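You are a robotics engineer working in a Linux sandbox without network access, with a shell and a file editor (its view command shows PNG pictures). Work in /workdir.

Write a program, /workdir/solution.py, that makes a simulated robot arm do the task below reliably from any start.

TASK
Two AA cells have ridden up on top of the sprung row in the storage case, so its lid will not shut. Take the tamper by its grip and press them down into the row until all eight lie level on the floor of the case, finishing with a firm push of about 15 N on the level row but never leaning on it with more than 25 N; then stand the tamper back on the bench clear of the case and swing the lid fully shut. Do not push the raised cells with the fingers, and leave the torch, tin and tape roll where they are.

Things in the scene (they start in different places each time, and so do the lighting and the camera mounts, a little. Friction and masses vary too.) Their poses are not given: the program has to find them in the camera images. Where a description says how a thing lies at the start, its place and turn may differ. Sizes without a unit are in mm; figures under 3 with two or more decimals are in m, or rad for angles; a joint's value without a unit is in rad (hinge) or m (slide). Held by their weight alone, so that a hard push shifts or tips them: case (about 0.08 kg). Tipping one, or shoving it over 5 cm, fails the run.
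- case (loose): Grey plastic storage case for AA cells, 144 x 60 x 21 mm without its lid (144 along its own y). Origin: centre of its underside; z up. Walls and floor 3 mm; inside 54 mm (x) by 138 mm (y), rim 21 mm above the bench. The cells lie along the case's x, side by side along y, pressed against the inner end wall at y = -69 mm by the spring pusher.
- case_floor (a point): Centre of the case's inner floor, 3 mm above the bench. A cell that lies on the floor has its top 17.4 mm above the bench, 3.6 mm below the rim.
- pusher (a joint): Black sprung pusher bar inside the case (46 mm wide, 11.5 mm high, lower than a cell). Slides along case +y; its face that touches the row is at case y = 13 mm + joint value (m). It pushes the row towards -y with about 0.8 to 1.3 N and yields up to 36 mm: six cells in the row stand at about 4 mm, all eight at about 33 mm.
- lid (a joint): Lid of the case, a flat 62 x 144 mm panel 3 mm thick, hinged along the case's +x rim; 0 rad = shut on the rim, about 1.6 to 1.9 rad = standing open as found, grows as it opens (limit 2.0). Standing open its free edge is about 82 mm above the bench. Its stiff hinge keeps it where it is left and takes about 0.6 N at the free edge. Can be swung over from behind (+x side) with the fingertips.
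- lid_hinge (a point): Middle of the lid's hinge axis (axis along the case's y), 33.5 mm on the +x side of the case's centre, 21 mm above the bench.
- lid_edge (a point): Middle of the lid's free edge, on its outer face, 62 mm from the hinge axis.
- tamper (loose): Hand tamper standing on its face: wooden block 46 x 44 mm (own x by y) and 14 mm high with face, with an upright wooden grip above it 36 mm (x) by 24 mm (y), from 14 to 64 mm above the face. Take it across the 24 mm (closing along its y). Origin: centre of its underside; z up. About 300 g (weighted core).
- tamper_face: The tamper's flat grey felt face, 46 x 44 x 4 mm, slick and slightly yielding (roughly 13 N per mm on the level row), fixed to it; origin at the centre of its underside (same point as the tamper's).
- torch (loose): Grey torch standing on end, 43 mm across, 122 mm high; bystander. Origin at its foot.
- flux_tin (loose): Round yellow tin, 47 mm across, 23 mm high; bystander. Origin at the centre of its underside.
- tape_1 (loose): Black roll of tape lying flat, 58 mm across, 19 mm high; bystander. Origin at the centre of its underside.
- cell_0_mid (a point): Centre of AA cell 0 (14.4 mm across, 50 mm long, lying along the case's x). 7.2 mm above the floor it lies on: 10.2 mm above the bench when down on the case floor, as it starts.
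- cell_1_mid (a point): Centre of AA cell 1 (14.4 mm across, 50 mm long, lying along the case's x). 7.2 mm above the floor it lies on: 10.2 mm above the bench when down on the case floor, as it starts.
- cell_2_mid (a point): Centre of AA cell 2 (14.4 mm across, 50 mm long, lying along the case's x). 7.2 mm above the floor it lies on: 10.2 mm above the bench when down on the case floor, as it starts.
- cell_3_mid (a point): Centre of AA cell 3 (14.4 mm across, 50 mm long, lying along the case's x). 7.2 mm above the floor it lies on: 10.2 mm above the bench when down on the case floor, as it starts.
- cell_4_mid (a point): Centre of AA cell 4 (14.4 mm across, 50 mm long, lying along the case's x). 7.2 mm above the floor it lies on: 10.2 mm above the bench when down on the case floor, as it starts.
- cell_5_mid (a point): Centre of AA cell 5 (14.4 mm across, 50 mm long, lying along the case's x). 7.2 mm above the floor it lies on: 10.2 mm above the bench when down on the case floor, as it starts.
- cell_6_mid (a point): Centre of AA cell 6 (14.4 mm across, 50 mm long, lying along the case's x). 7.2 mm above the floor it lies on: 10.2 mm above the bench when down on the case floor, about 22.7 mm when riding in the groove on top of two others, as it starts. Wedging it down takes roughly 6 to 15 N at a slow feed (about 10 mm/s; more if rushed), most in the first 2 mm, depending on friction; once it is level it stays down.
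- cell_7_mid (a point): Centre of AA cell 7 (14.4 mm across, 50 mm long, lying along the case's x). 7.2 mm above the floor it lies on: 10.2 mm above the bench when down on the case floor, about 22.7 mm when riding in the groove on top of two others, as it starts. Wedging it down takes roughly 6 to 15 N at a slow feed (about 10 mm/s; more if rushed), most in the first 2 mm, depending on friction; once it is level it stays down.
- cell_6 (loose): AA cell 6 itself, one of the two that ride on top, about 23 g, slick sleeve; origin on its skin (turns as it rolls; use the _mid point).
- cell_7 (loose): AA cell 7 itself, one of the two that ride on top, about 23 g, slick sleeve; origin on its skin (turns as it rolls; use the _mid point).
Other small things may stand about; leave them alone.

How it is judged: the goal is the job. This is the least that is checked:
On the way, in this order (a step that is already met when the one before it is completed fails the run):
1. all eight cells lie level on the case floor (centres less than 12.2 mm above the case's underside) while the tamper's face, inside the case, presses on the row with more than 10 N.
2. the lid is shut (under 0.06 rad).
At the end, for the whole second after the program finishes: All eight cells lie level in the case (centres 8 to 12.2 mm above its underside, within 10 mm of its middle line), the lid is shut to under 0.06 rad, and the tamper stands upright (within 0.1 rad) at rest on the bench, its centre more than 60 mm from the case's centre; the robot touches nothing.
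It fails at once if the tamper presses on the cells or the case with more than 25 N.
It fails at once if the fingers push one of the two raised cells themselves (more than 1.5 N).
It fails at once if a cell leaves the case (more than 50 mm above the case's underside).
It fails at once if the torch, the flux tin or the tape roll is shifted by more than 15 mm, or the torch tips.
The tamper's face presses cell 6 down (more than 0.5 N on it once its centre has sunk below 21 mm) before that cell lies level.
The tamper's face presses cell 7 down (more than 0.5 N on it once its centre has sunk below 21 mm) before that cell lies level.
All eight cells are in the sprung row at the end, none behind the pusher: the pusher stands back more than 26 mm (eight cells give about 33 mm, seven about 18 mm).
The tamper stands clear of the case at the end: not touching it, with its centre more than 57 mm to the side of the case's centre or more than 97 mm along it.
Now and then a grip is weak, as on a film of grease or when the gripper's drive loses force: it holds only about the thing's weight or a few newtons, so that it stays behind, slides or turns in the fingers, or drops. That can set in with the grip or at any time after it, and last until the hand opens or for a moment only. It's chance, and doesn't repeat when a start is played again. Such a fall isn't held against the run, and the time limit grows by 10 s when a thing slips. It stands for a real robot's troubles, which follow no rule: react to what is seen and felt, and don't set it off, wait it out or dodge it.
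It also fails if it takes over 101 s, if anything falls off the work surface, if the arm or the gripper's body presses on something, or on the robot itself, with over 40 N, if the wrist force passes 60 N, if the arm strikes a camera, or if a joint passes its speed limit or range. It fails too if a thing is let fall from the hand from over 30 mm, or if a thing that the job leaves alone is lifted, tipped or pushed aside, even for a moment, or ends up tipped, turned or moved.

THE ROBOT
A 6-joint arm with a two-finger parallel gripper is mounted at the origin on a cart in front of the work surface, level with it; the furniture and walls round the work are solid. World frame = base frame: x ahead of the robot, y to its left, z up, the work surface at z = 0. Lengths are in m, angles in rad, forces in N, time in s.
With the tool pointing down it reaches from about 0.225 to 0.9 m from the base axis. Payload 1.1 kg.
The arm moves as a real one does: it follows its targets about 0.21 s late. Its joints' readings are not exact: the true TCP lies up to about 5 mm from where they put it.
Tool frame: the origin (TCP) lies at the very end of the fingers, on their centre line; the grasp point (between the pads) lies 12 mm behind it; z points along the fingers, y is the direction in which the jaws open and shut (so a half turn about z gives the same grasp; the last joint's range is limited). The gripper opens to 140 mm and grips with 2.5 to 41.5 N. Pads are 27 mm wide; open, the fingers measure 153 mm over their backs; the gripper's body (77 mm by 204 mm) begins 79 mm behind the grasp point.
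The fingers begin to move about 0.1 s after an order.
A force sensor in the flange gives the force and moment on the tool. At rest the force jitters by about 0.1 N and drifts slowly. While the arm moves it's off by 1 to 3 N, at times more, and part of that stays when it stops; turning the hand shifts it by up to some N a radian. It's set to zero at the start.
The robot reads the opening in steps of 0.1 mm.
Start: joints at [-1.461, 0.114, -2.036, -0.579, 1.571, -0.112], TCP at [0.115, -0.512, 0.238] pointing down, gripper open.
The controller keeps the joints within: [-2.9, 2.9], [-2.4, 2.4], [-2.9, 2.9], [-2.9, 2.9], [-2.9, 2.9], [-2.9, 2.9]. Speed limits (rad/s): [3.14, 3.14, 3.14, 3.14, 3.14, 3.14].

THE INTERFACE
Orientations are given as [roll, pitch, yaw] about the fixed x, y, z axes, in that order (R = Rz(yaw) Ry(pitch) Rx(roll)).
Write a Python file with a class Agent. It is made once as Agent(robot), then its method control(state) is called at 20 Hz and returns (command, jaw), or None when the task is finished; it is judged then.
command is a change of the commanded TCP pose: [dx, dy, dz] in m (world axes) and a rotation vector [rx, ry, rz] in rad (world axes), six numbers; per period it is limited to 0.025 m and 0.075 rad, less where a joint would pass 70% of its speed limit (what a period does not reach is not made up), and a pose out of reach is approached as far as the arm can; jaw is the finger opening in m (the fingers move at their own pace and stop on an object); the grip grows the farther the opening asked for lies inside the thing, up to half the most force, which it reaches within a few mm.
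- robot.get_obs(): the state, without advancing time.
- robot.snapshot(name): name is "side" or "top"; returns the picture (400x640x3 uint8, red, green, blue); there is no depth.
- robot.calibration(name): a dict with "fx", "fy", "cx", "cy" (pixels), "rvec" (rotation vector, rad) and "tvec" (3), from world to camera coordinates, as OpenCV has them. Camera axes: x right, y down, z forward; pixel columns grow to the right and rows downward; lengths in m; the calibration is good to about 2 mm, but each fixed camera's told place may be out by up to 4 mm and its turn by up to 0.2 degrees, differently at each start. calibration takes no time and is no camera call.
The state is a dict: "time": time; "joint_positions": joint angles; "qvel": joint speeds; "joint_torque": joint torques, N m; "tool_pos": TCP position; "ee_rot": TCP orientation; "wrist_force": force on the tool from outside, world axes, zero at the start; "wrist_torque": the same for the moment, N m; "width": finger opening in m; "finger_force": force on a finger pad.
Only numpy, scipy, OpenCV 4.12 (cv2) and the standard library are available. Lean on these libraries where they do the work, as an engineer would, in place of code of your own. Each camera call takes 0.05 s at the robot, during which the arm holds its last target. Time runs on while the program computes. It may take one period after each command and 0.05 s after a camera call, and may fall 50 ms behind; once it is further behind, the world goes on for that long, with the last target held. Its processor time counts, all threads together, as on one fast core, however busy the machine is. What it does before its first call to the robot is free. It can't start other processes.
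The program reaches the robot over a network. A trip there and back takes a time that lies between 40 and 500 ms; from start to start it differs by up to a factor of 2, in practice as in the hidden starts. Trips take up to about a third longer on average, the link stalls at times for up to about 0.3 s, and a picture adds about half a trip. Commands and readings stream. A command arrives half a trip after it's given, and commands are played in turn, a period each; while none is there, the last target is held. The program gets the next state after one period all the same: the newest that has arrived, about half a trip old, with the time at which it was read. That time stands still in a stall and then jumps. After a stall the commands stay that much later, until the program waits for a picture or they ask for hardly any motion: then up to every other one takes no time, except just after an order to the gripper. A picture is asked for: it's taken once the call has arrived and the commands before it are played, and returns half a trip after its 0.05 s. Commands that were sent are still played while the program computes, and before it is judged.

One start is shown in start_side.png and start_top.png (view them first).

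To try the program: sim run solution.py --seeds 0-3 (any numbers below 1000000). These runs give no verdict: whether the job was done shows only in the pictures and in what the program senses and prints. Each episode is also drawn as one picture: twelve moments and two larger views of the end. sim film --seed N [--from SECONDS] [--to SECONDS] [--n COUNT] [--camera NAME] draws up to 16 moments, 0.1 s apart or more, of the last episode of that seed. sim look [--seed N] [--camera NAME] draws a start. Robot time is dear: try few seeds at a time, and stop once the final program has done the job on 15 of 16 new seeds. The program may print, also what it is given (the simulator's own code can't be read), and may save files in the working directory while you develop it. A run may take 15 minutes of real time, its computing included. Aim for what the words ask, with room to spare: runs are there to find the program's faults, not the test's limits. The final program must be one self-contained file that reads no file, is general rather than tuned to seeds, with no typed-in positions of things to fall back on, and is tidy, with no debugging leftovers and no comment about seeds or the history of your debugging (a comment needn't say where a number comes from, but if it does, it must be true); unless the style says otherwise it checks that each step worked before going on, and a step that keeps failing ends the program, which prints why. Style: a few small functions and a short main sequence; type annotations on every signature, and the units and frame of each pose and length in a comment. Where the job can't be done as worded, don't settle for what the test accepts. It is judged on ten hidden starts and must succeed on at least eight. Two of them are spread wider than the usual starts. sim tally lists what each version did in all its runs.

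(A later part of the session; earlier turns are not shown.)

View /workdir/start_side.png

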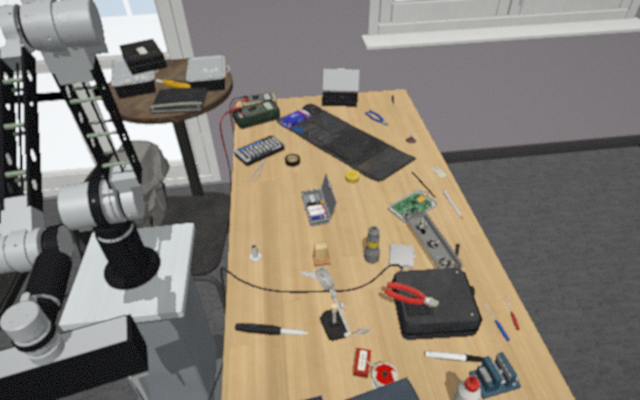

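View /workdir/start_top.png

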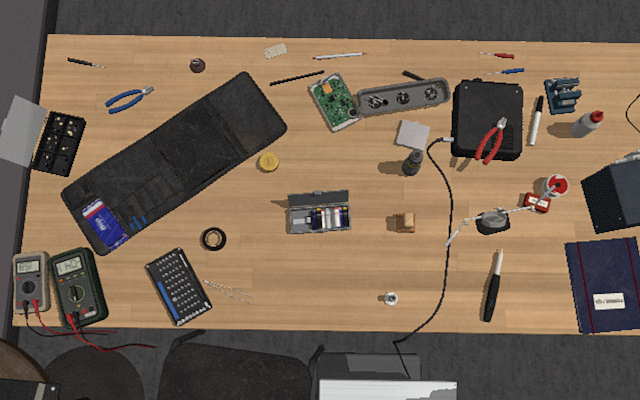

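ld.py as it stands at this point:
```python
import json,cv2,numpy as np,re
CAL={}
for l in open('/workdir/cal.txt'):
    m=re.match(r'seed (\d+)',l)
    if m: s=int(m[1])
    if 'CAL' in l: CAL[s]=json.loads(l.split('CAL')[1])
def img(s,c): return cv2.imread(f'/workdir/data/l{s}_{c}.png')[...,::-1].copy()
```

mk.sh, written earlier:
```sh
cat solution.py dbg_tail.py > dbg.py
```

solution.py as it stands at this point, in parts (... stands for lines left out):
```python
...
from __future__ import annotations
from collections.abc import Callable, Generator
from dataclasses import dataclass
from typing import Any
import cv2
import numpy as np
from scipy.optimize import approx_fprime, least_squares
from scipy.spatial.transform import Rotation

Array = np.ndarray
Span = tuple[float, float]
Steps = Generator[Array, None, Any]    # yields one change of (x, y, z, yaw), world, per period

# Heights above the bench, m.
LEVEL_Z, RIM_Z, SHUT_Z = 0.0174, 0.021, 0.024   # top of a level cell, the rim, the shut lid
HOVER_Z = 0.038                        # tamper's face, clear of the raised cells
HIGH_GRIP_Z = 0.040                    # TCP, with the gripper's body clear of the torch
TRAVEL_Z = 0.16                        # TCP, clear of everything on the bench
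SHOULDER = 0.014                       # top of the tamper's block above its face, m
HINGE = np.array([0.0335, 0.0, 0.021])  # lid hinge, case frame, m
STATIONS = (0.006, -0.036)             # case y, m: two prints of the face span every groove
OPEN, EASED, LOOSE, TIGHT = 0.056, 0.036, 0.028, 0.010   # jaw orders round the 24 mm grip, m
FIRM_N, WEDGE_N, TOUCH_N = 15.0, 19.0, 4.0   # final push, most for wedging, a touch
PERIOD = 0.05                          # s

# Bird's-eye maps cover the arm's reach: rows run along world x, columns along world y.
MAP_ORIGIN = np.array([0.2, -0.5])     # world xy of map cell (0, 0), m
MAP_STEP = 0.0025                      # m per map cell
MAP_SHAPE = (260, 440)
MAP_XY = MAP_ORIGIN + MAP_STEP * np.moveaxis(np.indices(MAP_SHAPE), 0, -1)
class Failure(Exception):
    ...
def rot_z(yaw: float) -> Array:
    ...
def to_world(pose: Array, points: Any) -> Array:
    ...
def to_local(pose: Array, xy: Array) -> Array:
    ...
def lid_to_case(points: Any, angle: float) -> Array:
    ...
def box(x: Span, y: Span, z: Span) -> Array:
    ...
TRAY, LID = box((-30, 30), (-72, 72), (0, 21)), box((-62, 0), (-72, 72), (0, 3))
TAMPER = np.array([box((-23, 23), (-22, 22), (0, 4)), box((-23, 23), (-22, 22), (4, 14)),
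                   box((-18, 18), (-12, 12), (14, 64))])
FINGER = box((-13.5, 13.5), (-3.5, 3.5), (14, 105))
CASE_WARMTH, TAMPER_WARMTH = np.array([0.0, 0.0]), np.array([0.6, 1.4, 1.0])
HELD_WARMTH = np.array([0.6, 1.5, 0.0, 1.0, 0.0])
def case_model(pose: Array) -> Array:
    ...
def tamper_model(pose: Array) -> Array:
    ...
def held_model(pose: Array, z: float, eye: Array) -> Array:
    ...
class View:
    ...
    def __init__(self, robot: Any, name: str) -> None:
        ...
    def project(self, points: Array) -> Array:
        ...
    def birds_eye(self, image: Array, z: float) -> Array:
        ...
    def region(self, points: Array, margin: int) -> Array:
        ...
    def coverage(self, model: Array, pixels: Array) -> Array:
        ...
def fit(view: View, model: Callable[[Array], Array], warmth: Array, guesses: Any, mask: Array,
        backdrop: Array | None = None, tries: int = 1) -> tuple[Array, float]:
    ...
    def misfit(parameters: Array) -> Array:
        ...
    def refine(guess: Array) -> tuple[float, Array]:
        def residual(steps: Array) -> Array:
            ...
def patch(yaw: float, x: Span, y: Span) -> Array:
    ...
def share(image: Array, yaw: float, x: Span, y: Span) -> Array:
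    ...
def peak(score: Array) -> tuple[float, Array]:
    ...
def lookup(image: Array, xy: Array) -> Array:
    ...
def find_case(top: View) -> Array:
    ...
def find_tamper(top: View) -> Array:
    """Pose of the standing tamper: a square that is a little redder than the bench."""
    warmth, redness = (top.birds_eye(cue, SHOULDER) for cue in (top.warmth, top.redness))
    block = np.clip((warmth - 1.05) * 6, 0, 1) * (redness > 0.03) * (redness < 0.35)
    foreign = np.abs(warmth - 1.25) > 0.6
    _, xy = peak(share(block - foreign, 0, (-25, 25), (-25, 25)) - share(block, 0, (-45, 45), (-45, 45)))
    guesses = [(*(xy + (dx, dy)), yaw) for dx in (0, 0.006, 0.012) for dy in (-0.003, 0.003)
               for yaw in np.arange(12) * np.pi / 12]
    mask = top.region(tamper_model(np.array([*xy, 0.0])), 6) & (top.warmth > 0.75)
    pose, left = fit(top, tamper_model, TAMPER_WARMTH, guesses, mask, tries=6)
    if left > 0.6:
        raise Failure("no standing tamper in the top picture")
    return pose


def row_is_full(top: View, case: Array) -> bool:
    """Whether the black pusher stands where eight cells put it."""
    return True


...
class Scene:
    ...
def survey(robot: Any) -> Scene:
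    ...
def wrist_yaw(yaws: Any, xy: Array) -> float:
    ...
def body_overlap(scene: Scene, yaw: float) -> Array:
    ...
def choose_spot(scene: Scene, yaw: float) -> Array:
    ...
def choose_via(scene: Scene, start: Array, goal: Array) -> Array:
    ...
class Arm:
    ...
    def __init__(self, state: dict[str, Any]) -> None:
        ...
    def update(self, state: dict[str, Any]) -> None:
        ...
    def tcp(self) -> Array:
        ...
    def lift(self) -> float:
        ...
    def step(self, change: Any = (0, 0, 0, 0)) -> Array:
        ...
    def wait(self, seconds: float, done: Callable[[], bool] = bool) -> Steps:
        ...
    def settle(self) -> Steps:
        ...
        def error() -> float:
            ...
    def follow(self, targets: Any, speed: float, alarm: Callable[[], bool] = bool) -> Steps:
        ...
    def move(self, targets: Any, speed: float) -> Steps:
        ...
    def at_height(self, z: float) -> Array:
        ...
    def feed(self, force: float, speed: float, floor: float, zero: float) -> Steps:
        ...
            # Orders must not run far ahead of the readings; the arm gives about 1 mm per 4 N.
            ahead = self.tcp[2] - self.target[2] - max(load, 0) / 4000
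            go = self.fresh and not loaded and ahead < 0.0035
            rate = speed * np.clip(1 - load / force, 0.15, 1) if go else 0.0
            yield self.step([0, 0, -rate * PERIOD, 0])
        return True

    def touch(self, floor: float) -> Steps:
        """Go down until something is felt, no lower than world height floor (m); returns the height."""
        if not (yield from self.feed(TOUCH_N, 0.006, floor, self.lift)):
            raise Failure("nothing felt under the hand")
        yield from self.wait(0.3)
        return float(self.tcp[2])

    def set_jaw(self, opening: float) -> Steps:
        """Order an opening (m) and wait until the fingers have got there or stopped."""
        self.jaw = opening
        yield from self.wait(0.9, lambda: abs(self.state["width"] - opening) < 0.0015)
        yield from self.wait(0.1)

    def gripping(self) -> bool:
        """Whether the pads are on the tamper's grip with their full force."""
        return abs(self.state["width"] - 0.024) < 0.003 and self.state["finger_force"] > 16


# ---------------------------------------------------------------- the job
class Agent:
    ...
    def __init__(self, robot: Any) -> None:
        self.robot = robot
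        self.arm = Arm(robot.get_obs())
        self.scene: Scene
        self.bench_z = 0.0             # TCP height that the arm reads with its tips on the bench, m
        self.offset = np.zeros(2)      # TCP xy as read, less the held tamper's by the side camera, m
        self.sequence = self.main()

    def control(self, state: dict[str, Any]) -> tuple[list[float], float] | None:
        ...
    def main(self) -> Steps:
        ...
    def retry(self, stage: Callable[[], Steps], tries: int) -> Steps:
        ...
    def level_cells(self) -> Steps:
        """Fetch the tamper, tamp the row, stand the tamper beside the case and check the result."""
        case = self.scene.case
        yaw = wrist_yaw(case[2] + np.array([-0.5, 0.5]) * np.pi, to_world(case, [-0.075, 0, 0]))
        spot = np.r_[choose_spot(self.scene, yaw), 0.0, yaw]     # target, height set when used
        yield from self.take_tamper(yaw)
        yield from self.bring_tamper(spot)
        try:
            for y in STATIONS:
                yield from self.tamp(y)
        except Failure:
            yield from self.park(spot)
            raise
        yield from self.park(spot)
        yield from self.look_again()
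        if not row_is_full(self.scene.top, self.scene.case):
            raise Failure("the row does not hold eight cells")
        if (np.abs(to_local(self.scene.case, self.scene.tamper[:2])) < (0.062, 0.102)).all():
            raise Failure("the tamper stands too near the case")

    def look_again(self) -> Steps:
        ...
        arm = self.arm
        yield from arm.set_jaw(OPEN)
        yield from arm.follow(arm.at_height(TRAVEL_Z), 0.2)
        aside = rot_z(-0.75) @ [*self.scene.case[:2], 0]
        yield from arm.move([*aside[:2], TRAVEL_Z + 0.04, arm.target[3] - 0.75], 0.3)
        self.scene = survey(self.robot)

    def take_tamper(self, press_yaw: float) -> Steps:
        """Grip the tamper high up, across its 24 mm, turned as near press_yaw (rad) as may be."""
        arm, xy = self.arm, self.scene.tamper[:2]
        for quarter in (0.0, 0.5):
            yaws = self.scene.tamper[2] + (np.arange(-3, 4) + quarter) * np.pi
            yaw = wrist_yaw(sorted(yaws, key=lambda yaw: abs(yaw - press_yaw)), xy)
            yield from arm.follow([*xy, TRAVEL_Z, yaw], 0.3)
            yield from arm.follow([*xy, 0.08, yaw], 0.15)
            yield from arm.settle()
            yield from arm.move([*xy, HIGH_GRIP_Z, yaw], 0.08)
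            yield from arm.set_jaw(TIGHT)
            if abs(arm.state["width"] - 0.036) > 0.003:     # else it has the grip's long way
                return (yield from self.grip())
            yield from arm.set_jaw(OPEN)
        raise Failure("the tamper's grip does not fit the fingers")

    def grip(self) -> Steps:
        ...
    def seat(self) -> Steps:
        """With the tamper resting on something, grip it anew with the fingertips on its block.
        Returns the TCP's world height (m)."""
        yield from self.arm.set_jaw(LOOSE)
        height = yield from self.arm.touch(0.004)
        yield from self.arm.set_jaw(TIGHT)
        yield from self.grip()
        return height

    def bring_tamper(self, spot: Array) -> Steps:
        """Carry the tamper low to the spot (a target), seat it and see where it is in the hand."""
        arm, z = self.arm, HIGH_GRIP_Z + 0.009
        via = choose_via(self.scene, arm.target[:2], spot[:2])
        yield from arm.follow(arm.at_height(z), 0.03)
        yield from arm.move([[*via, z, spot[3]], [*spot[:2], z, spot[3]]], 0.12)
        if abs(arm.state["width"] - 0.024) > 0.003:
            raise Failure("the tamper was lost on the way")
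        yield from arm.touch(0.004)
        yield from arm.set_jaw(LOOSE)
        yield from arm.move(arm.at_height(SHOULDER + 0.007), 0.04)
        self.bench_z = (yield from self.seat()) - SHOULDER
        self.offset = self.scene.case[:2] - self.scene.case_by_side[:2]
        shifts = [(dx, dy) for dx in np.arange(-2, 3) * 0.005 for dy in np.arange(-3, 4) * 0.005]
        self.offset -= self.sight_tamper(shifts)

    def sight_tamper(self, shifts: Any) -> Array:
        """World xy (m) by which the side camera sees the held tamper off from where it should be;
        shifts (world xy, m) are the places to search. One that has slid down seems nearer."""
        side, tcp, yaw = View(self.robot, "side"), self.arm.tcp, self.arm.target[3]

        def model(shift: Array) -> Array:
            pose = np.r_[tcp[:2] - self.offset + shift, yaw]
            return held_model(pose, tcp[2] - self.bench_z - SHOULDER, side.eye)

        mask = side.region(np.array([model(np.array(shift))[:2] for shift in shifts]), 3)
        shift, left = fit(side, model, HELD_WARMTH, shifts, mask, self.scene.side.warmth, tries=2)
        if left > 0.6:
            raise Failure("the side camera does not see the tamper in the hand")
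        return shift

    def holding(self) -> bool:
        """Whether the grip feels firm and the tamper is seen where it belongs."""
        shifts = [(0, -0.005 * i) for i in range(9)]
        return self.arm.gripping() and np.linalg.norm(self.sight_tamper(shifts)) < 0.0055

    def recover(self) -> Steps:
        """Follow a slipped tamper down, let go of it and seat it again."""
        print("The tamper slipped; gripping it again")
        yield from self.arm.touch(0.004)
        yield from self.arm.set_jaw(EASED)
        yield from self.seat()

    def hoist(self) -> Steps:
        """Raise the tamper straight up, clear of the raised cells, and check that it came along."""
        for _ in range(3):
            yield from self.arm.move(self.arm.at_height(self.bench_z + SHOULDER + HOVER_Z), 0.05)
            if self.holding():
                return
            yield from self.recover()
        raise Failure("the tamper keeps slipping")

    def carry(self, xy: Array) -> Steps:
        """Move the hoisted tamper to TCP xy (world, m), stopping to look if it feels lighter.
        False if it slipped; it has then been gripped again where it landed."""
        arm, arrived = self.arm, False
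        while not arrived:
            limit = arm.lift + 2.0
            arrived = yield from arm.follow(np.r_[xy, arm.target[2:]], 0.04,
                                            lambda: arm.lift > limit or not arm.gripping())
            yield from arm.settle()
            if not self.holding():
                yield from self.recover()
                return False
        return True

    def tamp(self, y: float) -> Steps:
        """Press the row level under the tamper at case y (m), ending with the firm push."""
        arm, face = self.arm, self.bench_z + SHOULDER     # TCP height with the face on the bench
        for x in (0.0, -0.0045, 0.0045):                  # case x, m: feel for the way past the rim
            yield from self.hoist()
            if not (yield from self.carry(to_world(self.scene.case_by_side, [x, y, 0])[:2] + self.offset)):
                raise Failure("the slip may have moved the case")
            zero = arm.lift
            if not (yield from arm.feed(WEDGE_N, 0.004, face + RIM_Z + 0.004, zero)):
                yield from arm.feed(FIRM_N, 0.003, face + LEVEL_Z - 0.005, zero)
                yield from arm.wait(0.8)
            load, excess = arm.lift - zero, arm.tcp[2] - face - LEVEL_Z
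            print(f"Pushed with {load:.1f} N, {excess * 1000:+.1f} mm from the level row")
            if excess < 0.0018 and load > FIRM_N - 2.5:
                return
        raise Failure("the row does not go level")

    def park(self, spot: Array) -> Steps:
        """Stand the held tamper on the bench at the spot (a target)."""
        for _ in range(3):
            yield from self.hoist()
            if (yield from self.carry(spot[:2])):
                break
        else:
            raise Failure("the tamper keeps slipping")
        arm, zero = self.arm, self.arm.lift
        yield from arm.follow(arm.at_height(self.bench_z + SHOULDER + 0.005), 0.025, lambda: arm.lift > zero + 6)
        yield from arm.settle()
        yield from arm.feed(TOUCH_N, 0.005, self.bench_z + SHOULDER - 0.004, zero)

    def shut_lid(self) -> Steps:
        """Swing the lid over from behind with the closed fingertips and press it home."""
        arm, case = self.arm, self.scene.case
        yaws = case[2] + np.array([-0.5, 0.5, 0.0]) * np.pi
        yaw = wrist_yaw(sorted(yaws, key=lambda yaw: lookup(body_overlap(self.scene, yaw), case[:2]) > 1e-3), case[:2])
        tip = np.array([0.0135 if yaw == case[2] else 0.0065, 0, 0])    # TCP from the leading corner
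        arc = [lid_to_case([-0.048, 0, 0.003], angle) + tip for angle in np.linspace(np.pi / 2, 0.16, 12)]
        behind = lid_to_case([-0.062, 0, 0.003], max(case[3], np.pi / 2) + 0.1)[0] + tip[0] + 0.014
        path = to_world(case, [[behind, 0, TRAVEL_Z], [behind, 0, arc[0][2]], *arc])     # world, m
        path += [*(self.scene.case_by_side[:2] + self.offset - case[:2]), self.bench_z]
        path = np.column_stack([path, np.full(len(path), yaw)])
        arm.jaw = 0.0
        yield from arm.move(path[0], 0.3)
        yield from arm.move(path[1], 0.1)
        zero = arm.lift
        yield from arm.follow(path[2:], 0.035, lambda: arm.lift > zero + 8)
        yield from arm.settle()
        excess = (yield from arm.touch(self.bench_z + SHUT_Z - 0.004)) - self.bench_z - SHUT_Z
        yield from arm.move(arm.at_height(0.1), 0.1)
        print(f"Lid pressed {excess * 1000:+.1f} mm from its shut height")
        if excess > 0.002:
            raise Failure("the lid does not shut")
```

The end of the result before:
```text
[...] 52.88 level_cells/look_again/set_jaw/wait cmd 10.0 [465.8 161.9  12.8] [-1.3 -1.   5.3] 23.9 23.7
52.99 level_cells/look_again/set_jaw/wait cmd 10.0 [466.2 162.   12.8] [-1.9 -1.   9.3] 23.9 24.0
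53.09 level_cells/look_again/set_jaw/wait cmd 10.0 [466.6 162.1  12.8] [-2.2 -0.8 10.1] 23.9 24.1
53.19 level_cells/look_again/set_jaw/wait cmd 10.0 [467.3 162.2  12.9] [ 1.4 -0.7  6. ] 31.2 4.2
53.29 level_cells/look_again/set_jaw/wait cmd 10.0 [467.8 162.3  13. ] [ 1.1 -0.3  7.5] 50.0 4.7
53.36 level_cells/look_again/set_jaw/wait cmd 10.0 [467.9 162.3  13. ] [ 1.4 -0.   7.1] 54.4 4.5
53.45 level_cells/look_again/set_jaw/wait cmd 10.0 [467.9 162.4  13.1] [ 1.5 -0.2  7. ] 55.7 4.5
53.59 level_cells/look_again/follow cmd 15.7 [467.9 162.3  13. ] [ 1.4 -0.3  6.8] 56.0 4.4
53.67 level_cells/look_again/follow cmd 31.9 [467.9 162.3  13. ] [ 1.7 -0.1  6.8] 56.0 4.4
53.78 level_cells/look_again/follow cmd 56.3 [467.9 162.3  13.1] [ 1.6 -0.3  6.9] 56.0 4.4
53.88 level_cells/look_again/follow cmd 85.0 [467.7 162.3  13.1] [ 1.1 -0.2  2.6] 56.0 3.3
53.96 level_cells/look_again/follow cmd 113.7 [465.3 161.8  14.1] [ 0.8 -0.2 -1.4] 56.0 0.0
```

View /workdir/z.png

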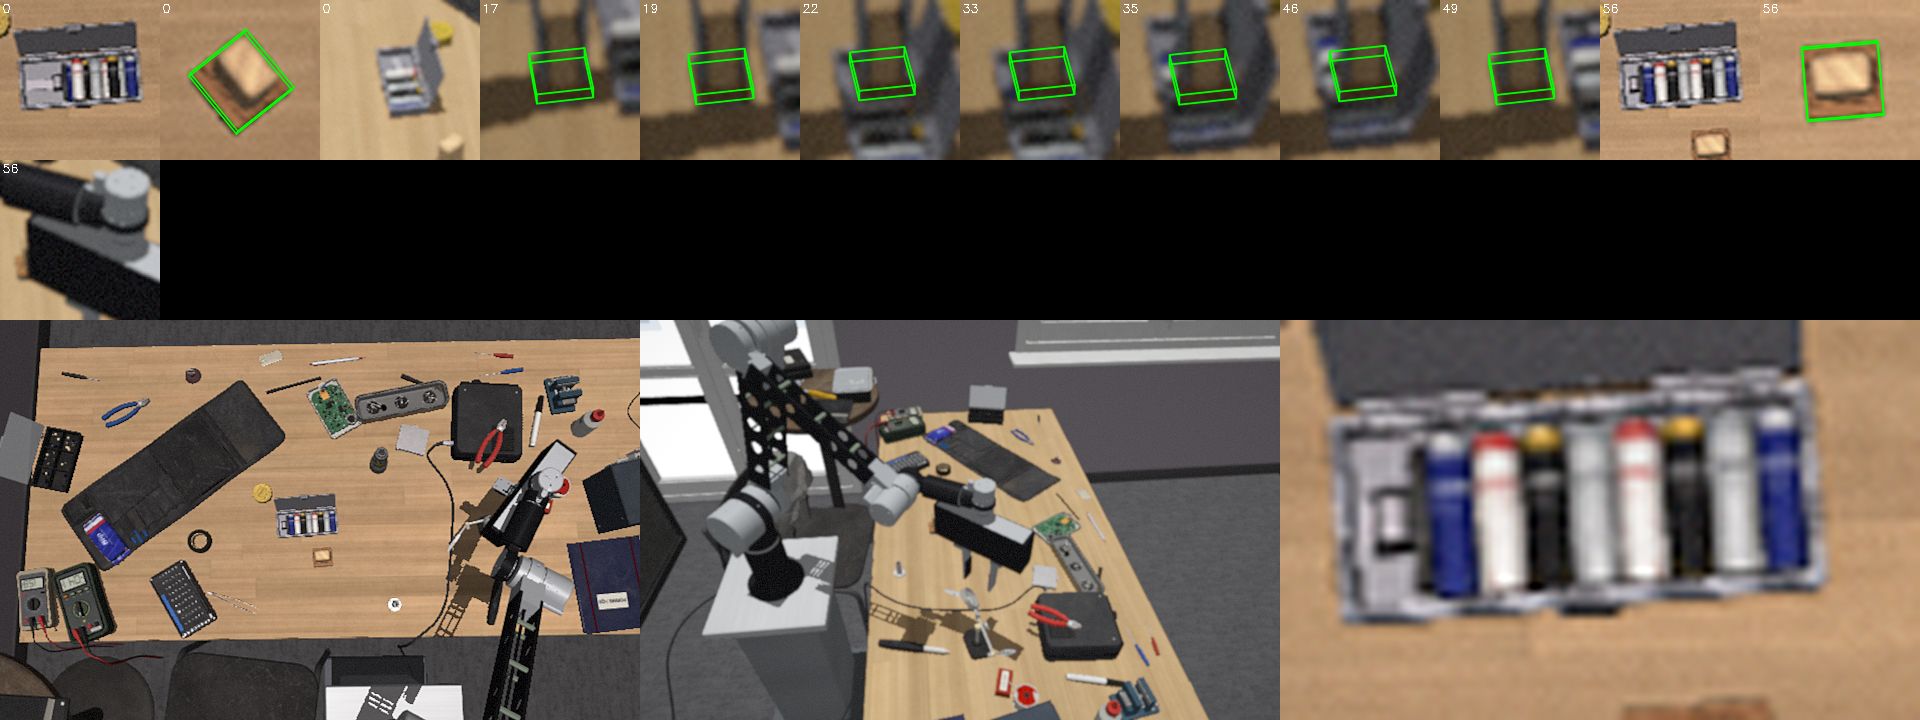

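```bash
cd /workdir; cat > t5.py <<'E'
from ld import *
import solution as S,pickle,glob
class R:
    def __init__(s,k): s.k=k
    def snapshot(s,n): return img(s.k,n)
    def calibration(s,n): return CAL[s.k][n]
def prof(top,c,ys):
    xs=np.r_[-20:-9:2,10:21:2]
    P=S.to_world(c,np.array([[[x,y,14.5] for x in xs] for y in ys])/1e3)
    q=top.project(P).astype(np.float32)
    return np.median(cv2.remap(top.rgb.mean(2),q,None,cv2.INTER_LINEAR),axis=1)
for s in range(28):
    top=S.View(R(s),'top');c=S.find_case(top)
    print(s,prof(top,c,np.arange(16,68,2)).round().astype(int).tolist())
log,p=pickle.load(open(glob.glob('data/run_53*')[0],'rb'))
top.rgb=p[-3][2].astype(np.float32);top.matrix=p[-3][3];print(prof(top,p[-3][5],np.arange(16,68,2)).round().astype(int).tolist())
T=S.View(R(3),'top');D=S.View(R(3),'side')
out=[]
for z in (0.04,0.06,0.08,0.10,0.12,0.14,0.16,0.18):
    a=T.birds_eye(T.warmth,z)<.7;b=D.birds_eye(D.warmth,z)<.7
    im=np.dstack([a*255,(a&b)*255,b*255]).astype(np.uint8)[40:200,40:200];out.append(cv2.resize(im,None,fx=2.5,fy=2.5))
cv2.imwrite('z.png',np.vstack([np.hstack(out[:4]),np.hstack(out[4:])]))
E
python t5.py
```

View /workdir/z.png

```text
0 [27, 30, 41, 74, 112, 128, 127, 125, 126, 127, 125, 126, 126, 125, 126, 126, 126, 125, 125, 125, 126, 127, 127, 127, 109, 63]
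1 [36, 27, 30, 70, 108, 123, 120, 119, 119, 119, 118, 119, 119, 118, 118, 118, 119, 119, 119, 118, 118, 118, 118, 119, 120, 108]
2 [55, 35, 33, 70, 111, 125, 123, 122, 124, 124, 123, 123, 121, 122, 123, 123, 122, 122, 122, 124, 125, 122, 94, 59, 53, 55]
3 [49, 54, 61, 103, 144, 159, 155, 154, 156, 154, 155, 157, 155, 154, 154, 155, 154, 154, 156, 154, 154, 155, 155, 156, 159, 133]
4 [22, 29, 54, 99, 127, 133, 131, 129, 130, 130, 129, 129, 128, 128, 129, 128, 128, 128, 129, 129, 128, 128, 130, 130, 110, 57]
5 [90, 35, 55, 100, 132, 137, 135, 135, 133, 134, 134, 133, 132, 133, 134, 134, 133, 133, 132, 132, 133, 134, 133, 132, 122, 82]
6 [93, 53, 56, 94, 125, 131, 129, 128, 125, 127, 129, 129, 129, 130, 129, 127, 128, 128, 128, 128, 129, 129, 129, 129, 132, 109]
7 [23, 32, 44, 78, 108, 118, 115, 115, 114, 115, 115, 115, 114, 113, 113, 114, 114, 113, 113, 114, 114, 113, 114, 115, 111, 84]
8 [30, 36, 49, 95, 141, 158, 157, 158, 156, 156, 154, 158, 156, 157, 157, 157, 157, 156, 156, 156, 156, 157, 157, 160, 161, 130]
9 [129, 51, 50, 94, 136, 152, 153, 157, 156, 158, 158, 158, 158, 158, 159, 158, 158, 157, 158, 158, 157, 157, 158, 158, 162, 144]
10 [99, 50, 48, 82, 116, 131, 129, 129, 128, 127, 128, 128, 128, 128, 127, 128, 128, 128, 127, 127, 126, 127, 128, 129, 129, 110]
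11 [39, 20, 32, 69, 92, 98, 100, 102, 103, 103, 103, 103, 103, 104, 103, 103, 105, 101, 83, 60, 60, 60, 62, 62, 62, 53]
12 [27, 37, 64, 99, 123, 124, 122, 121, 121, 121, 122, 120, 121, 120, 120, 119, 120, 119, 120, 119, 119, 119, 120, 123, 109, 70]
13 [47, 53, 65, 94, 125, 136, 131, 129, 128, 132, 134, 133, 133, 133, 133, 133, 132, 132, 132, 132, 132, 132, 132, 135, 131, 110]
14 [122, 50, 22, 52, 102, 122, 122, 122, 120, 119, 119, 121, 121, 120, 121, 122, 120, 119, 121, 121, 120, 120, 121, 120, 120, 118]
15 [61, 63, 71, 105, 141, 151, 146, 146, 148, 148, 146, 146, 146, 145, 145, 145, 145, 145, 145, 144, 145, 145, 146, 147, 145, 117]
16 [41, 34, 54, 105, 134, 139, 137, 136, 137, 137, 137, 136, 136, 136, 136, 137, 134, 135, 136, 135, 135, 136, 137, 138, 131, 96]
17 [111, 60, 47, 77, 109, 121, 120, 118, 117, 118, 119, 119, 118, 117, 118, 117, 117, 118, 118, 118, 117, 116, 117, 119, 121, 105]
18 [101, 34, 48, 97, 122, 127, 126, 125, 124, 125, 125, 126, 125, 124, 124, 124, 124, 125, 124, 124, 123, 123, 126, 127, 104, 57]
19 [108, 45, 41, 76, 108, 118, 118, 116, 115, 116, 116, 116, 116, 115, 116, 117, 116, 114, 116, 115, 115, 115, 116, 117, 117, 103]
20 [59, 19, 17, 37, 48, 49, 54, 80, 100, 103, 102, 102, 100, 103, 102, 101, 101, 102, 101, 103, 101, 102, 103, 102, 102, 96]
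21 [97, 54, 48, 57, 66, 71, 74, 82, 96, 113, 119, 121, 121, 120, 120, 120, 119, 119, 118, 119, 120, 120, 118, 119, 122, 113]
22 [44, 44, 47, 79, 114, 134, 138, 137, 136, 137, 139, 140, 138, 140, 139, 138, 139, 138, 138, 138, 138, 138, 138, 139, 124, 92]
23 [45, 24, 35, 73, 100, 108, 106, 107, 107, 106, 107, 109, 107, 93, 73, 67, 68, 68, 69, 68, 69, 68, 68, 69, 68, 58]
24 [117, 33, 56, 95, 124, 136, 135, 131, 133, 136, 141, 140, 139, 140, 139, 139, 139, 139, 139, 138, 139, 138, 139, 137, 129, 97]
25 [42, 42, 45, 58, 72, 79, 77, 78, 79, 82, 87, 87, 87, 88, 88, 88, 88, 88, 88, 89, 88, 89, 90, 90, 80, 69]
26 [110, 55, 48, 81, 111, 123, 124, 121, 120, 120, 122, 124, 121, 122, 122, 122, 122, 123, 122, 122, 122, 123, 122, 124, 123, 102]
27 [80, 28, 29, 52, 93, 122, 132, 129, 129, 128, 127, 127, 127, 127, 127, 127, 128, 127, 127, 127, 127, 127, 127, 129, 130, 113]
[62, 144, 201, 231, 237, 228, 199, 144, 64, 55, 67, 76, 73, 64, 50, 47, 63, 94, 142, 171, 168, 166, 167, 169, 171, 146]
```

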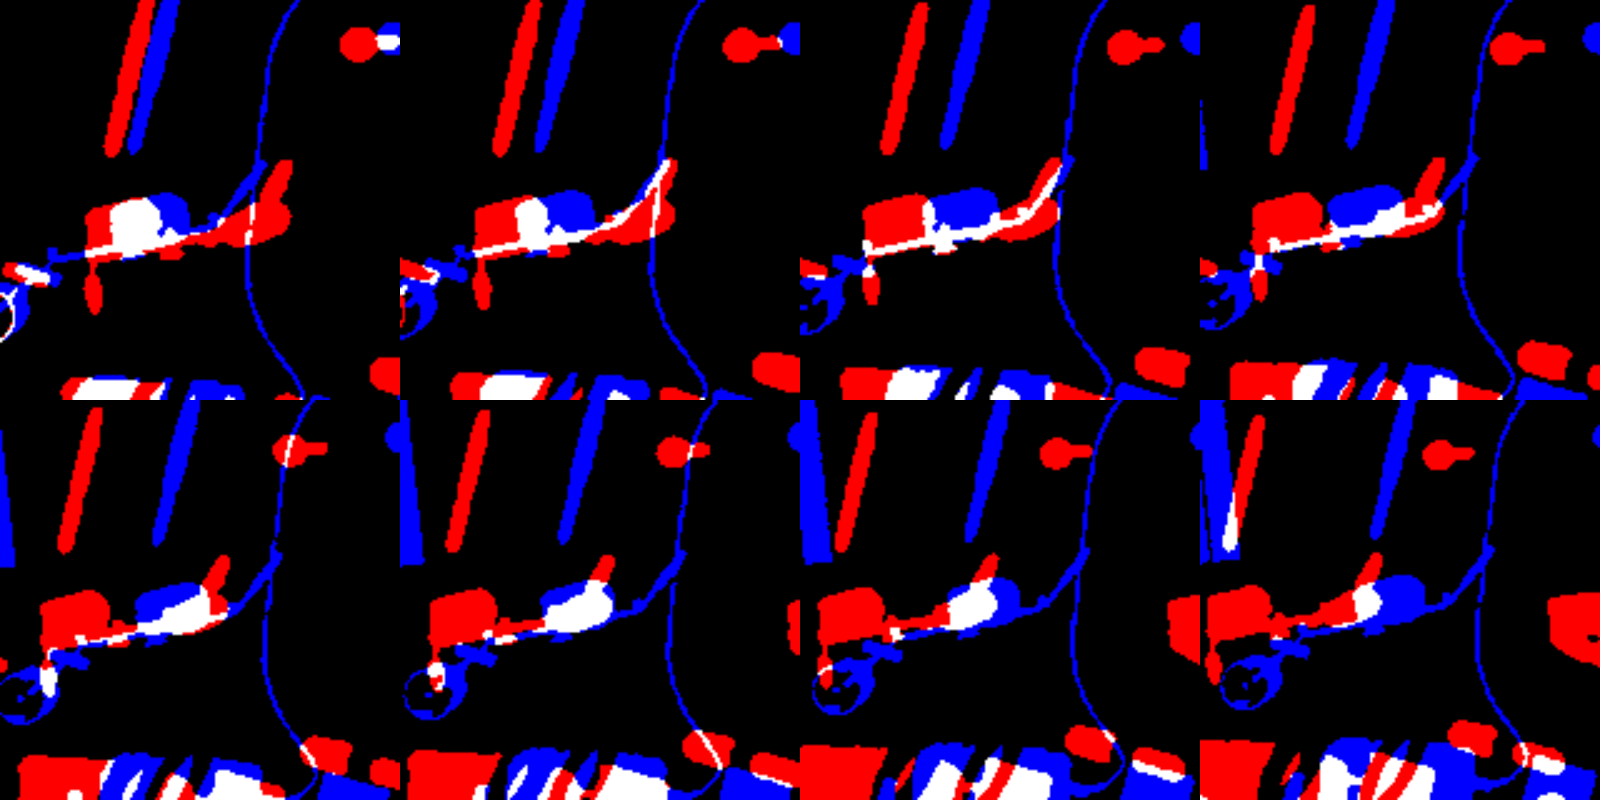

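```bash
cd /workdir; python - <<'E'
s=open('solution.py').read()
def rep(a,b):
    global s
    assert s.count(a)==1,a
    s=s.replace(a,b)
def between(a,b,new):
    global s
    i=s.index(a);j=s.index(b,i) if b else len(s)
    s=s[:i]+new+s[j:]
rep("HOVER_Z = 0.038 ","HOVER_Z = 0.036 ")
rep("TRAVEL_Z = 0.16 ","TRAVEL_Z = 0.20 ")
rep("0.056, 0.036, 0.028","0.056, 0.038, 0.028")
rep("FIRM_N, WEDGE_N, TOUCH_N = 15.0, 19.0, 4.0   # final push, most for wedging, a touch",
    "TOUCH_N, BED_N, FIRM_N, WEDGE_N = 4.0, 9.0, 15.0, 19.0   # touch, first push, last push, wedging")
rep('''eight cells put it."""
    return True
''','''eight cells put it, with bare floor behind it."""
    points = [[(x, y, 14.5) for x in (-20, -16, -12, 12, 16, 20)] for y in range(45, 63)]   # case, mm
    pixels = top.project(to_world(case, np.array(points) / 1000)).astype(np.float32)
    light = np.median(cv2.remap(top.rgb.mean(2), pixels, None, cv2.INTER_LINEAR), axis=1)
    return bool(light[:6].min() < 0.8 * light[9:].max())
''')
between("    def touch(self","    def gripping",'''    def relax(self) -> Steps:
        """Take the load off whatever the hand presses on, staying in touch with it."""
        yield self.step([0, 0, max(self.tcp[2] - 0.001 - self.target[2], 0), 0])

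    def touch(self, floor: float = 0.004) -> Steps:
        """Go down until something is felt, but not below floor; both that and the result are
        world heights of the TCP (m)."""
        if not (yield from self.feed(TOUCH_N, 0.0055, floor, self.lift)):
            raise Failure("nothing felt under the hand")
        yield from self.relax()
        return float(self.tcp[2])

    def set_jaw(self, opening: float) -> Steps:
        """Order an opening (m) and wait until the fingers have got there or are gripping."""
        self.jaw = opening
        yield from self.wait(0.9, lambda: abs(self.state["width"] - opening) < 0.0015
                             or (opening == TIGHT and self.gripping()))
        yield from self.wait(0.25)

''')
rep('''        """Whether the pads are on the tamper's grip with their full force."""
        return abs(self.state["width"] - 0.024) < 0.003 and self.state["finger_force"] > 16''',
'''        """Whether the pads are on the tamper's grip with their full force."""
        return self.spans(0.024) and self.state["finger_force"] > 16''')
rep('''    def gripping(self)''','''    def spans(self, width: float) -> bool:
        """Whether the fingers stand about that far apart (m)."""
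        return abs(self.state["width"] - width) < 0.0025

    def gripping(self)''')
rep('''        self.sequence = self.main()''','''        self.stations = list(STATIONS)  # those still to be tamped, case y, m
        self.sequence = self.main()''')
between("        try:\n            for y in STATIONS","    def take_tamper",'''        try:
            while self.stations:
                yield from self.tamp(self.stations[0], BED_N if self.stations[1:] else FIRM_N)
                self.stations.pop(0)
        except Failure:
            yield from self.park(spot)
            raise
        yield from self.park(spot)
        yield from self.look_again()
        if not row_is_full(self.scene.top, self.scene.case):
            self.stations = list(STATIONS)
            raise Failure("the row does not hold eight cells")
        if (np.abs(to_local(self.scene.case, self.scene.tamper[:2])) < (0.062, 0.102)).all():
            raise Failure("the tamper stands too near the case")

    def look_again(self) -> Steps:
        """Let go, take the hand to the far side of the case from the side camera, and survey."""
        arm = self.arm
        if arm.spans(0.024):
            yield from arm.touch()
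        yield from arm.set_jaw(EASED)
        yield from arm.follow(arm.at_height(max(arm.target[2], 0.13)), 0.2)
        arm.jaw = OPEN
        aside = np.array([min(self.scene.case[0], 0.5), self.scene.case[1] + 0.3])     # world xy, m
        turn = np.arctan2(*aside[::-1]) - np.arctan2(*arm.target[1::-1])
        yield from arm.move([*aside, TRAVEL_Z, arm.target[3] + turn], 0.3)
        self.scene = survey(self.robot)

''')
between("            yield from arm.follow([*xy, TRAVEL_Z, yaw], 0.3)","        raise Failure(\"the tamper's grip does not fit",'''            if quarter == 0:
                yield from arm.follow([*xy, TRAVEL_Z, yaw], 0.3)
            yield from arm.move([*xy, 0.08, yaw], 0.2)
            limit = arm.lift + 6
            if not (yield from arm.follow([*xy, HIGH_GRIP_Z, yaw], 0.05, lambda: arm.lift > limit)):
                raise Failure("something is in the way of the hand")
            yield from arm.settle()
            yield from arm.set_jaw(TIGHT)
            if not arm.spans(0.036):                        # else it has the grip's long way
                return (yield from self.grip())
            yield from arm.set_jaw(OPEN)
            yield from arm.follow([*xy, 0.08, yaw], 0.1)
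''')
s=s.replace("touch(0.004)","touch()")
rep("HIGH_GRIP_Z + 0.009","HIGH_GRIP_Z + 0.008")
rep('''        if abs(arm.state["width"] - 0.024) > 0.003:
''','''        if not arm.spans(0.024):
''')
rep('''        self.offset -= self.sight_tamper(shifts)
''','''        shift = self.sight_tamper(shifts)
        if shift is None:
            raise Failure("the side camera does not see the tamper in the hand")
        self.offset -= shift
''')
rep("shifts: Any) -> Array:","shifts: Any) -> Array | None:")
rep('''from where it should be;
        shifts (world xy, m) are the places to search. One that has slid down seems nearer."""''','''from where it should be,
        or None if it does not see it; shifts (world xy, m) are the places to search."""''')
between("        if left > 0.6:\n            raise Failure(\"the side","    def recover",'''        return shift if left < 0.6 else None

    def tamper_in_place(self) -> bool:
        """Whether the tamper is seen where it belongs. One that has slid down seems nearer."""
        shift = self.sight_tamper([(0, -0.005 * i) for i in range(9)])
        return shift is not None and np.linalg.norm(shift) < 0.005

''')
between("    def hoist","    def shut_lid",'''    def hoist(self) -> Steps:
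        """Raise the resting tamper clear of the raised cells and check that it came along."""
        for _ in range(3):
            yield from self.grip()
            yield from self.arm.move(self.arm.at_height(self.bench_z + SHOULDER + HOVER_Z), 0.05)
            if self.tamper_in_place() and self.arm.gripping():
                return
            yield from self.recover()
        raise Failure("the tamper keeps slipping")

    def carry(self, xy: Array) -> Steps:
        """Move the hoisted tamper to TCP xy (world, m), stopping to look if it feels lighter.
        False if it slipped; it has then been gripped again where it landed."""
        arm, arrived = self.arm, False
        while not arrived:
            limit = arm.lift + 2.0
            arrived = yield from arm.follow(np.r_[xy, arm.target[2:]], 0.045, lambda: arm.lift > limit)
            yield from arm.settle()
            if not self.tamper_in_place():
                yield from self.recover()
                return False
        return True

    def push(self, force: float) -> Steps:
        """Wedge down what lies under the hoisted tamper and push with force (N).
        True if that force is reached at the height of the level row."""
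        arm, zero = self.arm, self.arm.lift
        face = self.bench_z + SHOULDER                 # TCP height with the face on the bench, m
        if not (yield from arm.feed(WEDGE_N, 0.005, face + RIM_Z + 0.004, zero)):
            yield from arm.feed(force, 0.0035, face + LEVEL_Z - 0.005, zero)
            yield from arm.wait(0.8 if force == FIRM_N else 0.1)
        load, excess = arm.lift - zero, arm.tcp[2] - face - LEVEL_Z
        yield from arm.relax()
        print(f"Pushed with {load:.1f} N, {excess * 1000:+.1f} mm from the level row")
        return excess < (RIM_Z - LEVEL_Z) / 2 and load > force - 2.5

    def tamp(self, y: float, force: float) -> Steps:
        """Press the row level under the tamper at case y (m), ending with force (N)."""
        across = [0.0, -0.0045, 0.0045]                # case x, m: to feel for the way past the rim
        while across:
            yield from self.hoist()
            xy = to_world(self.scene.case_by_side, [across[0], y, 0])[:2] + self.offset
            if not (yield from self.carry(xy)):
                raise Failure("the slip may have moved the case")
            if (yield from self.push(force)):
                return
            stuck = self.arm.tcp[2]
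            if (yield from self.seat()) > stuck - 0.0012:    # else it had only slid in the fingers
                across.pop(0)
        raise Failure("the row does not go level")

    def park(self, spot: Array) -> Steps:
        """Bring the held tamper to just above the bench at the spot (a target)."""
        for _ in range(3):
            yield from self.hoist()
            if (yield from self.carry(spot[:2])):
                return (yield from self.arm.move(self.arm.at_height(self.bench_z + SHOULDER + 0.005), 0.04))
        raise Failure("the tamper keeps slipping")

''')
rep("[behind, 0, TRAVEL_Z]","[behind, 0, 0.14]")
rep("np.linspace(np.pi / 2, 0.16, 12)","np.linspace(np.pi / 2, 0.12, 12)")
rep("arm.move(path[1], 0.1)","arm.move(path[1], 0.12)")
rep("        yield from arm.move(arm.at_height(0.1), 0.1)\n","        yield from arm.move(arm.at_height(0.08), 0.1)\n")
open('solution.py','w').write(s)
E
sh mk.sh; rm data/run_*; sim run dbg.py --seeds 0-2
```

```text
seed 0: ran (59.89 s, 0.91 s of it while the program computed)
  peaks (forces smoothed over 0.04 s; joint_speed as a share of its limit): {'wrist_N': 16.31, 'joint_speed': 0.38}
  printed:
    0.0 fit2 [418.6, 207.2, -392.0, 1783.6] 0.08
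    0.0 fit3 [496.9, -97.1, 2511.0] 0.05
    0.0 fit2 [414.2, 210.7] 0.05
    17.3 fit5 [4.7, 5.3] 0.1
    18.9 fit5 [0.4, 1.2] 0.1
    21.2 fit5 [1.3, 1.2] 0.08
    Pushed with 11.4 N, -0.6 mm from the level row
    28.9 fit5 [1.1, 1.8] 0.08
    30.5 fit5 [1.0, 1.6] 0.11
    Pushed with 16.3 N, -0.6 mm from the level row
    39.1 fit5 [1.4, 2.0] 0.15
    41.4 fit5 [0.1, 1.0] 0.1
    48.0 fit2 [418.5, 207.2, -392.0, 1784.8] 0.1
    48.0 fit3 [342.9, 227.9, 1182.7] 0.07
    48.0 fit2 [414.0, 210.9] 0.05
    Lid pressed -0.5 mm from its shut height
    Done: cells level, tamper parked, lid shut
    bench_z -1.0 offset [-0.4 -8.9]
seed 1: ran (61.42 s, 0.92 s of it while the program computed)
  peaks (forces smoothed over 0.04 s; joint_speed as a share of its limit): {'wrist_N': 17.52, 'joint_speed': 0.43}
  printed:
    0.0 fit2 [450.5, 219.9, 356.9, 1675.4] 0.09
    0.0 fit3 [559.8, 86.8, 1455.8] 0.05
    0.0 fit2 [455.7, 213.9] 0.07
    17.1 fit5 [-2.2, 3.7] 0.13
    18.8 fit5 [0.5, 0.2] 0.18
    21.4 fit5 [1.1, 1.1] 0.09
    Pushed with 11.9 N, -0.6 mm from the level row
    28.9 fit5 [1.0, 1.5] 0.09
    30.7 fit5 [1.1, -0.4] 0.12
    Pushed with 16.0 N, -0.7 mm from the level row
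    40.3 fit5 [1.3, 1.0] 0.11
    42.8 fit5 [-0.1, -0.7] 0.16
    49.5 fit2 [450.5, 219.9, 356.6, 1676.3] 0.1
    49.5 fit3 [384.8, 167.5, 1933.7] 0.03
    49.5 fit2 [455.9, 214.0] 0.05
    Lid pressed -0.6 mm from its shut height
    Done: cells level, tamper parked, lid shut
    bench_z -1.1 offset [-3.   2.3]
seed 2: ran (60.45 s, 0.92 s of it while the program computed)
  peaks (forces smoothed over 0.04 s; joint_speed as a share of its limit): {'wrist_N': 13.29, 'joint_speed': 0.49}
  printed:
    0.0 fit2 [517.5, 99.1, -328.6, 1854.5] 0.08
    0.0 fit3 [557.1, -106.1, 2889.0] 0.08
    0.0 fit2 [515.2, 104.9] 0.08
    17.0 fit5 [6.3, 9.5] 0.16
    18.6 fit5 [0.2, 0.6] 0.14
    21.1 fit5 [1.6, 0.2] 0.07
    Pushed with 12.0 N, -0.7 mm from the level row
    28.8 fit5 [1.3, 0.8] 0.08
    30.5 fit5 [1.3, 0.8] 0.08
    Pushed with 15.2 N, -0.7 mm from the level row
    39.4 fit5 [1.8, 1.0] 0.13
    41.8 fit5 [-0.3, 0.4] 0.14
    48.3 fit2 [517.6, 99.1, -327.0, 1856.2] 0.08
    48.3 fit3 [441.0, 113.5, 1231.9] 0.09
    48.3 fit2 [515.3, 106.4] 0.05
    Lid pressed -0.5 mm from its shut height
    Done: cells level, tamper parked, lid shut
    bench_z -1.2 offset [ -3.9 -15.4]
seed 0 drawn, picture: /workdir/pics/film_38_0.png
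seed 1 drawn, picture: /workdir/pics/film_38_1.png
seed 2 drawn, picture: /workdir/pics/film_38_2.png
3 run
```

View /workdir/pics/film_38_2.png

```bash
cd /workdir; cat > chk.py <<'E'
import pickle,sys,numpy as np,solution as S
for f in sys.argv[1:]:
    log,p=pickle.load(open(f,'rb'))
    c=[q for q in p if q[1]==2 and len(q[5])==4];t=[q for q in p if q[1]==3]
    # where the tamper truly went in the case: the parked tamper (top camera) ties TCP readings to the case
    park=[l for l in log if 'look_again/set_jaw' in l[0]][-1][1]['tool_pos']
    off=park[:2]-t[-1][5][:2]
    out=[]
    for i,l in enumerate(log[1:]):
        if 'carry' in log[i][0] and 'push' in l[0]: out.append((S.to_local(c[-1][5],l[1]['tool_pos'][:2]-off)*1e3).round(1).tolist())
    pk=max([l[1]['wrist_force'][2] for l in log if 'push' in l[0]])
    dt=[l[1]['time'] for l in log]
    print(f,out,'case moved',((c[-1][5]-c[0][5])*1e3).round(1),'park',(S.to_local(c[-1][5],t[-1][5][:2])*1e3).round(),'tamper yaw err',round((t[-1][5][2]-c[-1][5][2])%np.pi-np.pi/2,3))
E
python chk.py data/run_*
```

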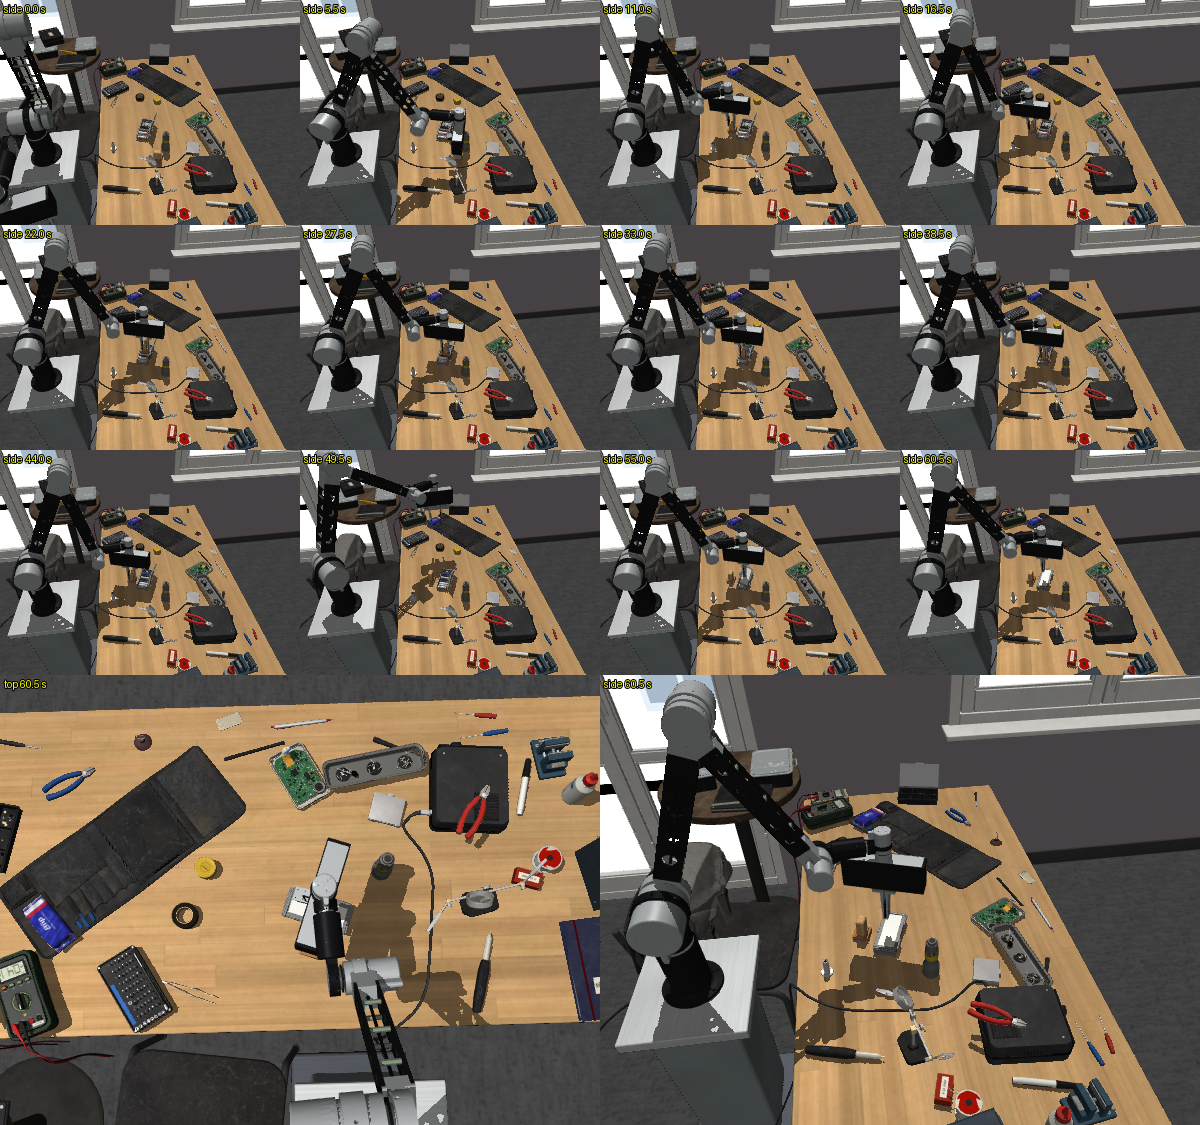

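```text
data/run_418.pkl [[-7.1, 8.2], [-6.4, -32.8]] case moved [-0.1  0.1  0.1  1.2] park [-78. -10.] tamper yaw err 0.004
data/run_450.pkl [[-6.4, 1.1], [-5.8, -40.1]] case moved [-0.1  0.  -0.3  0.8] park [-80. -26.] tamper yaw err 0.006
data/run_517.pkl [[-6.8, 5.2], [-6.3, -36.1]] case moved [ 0.1 -0.   1.6  1.7] park [-77. -11.] tamper yaw err -0.012
```

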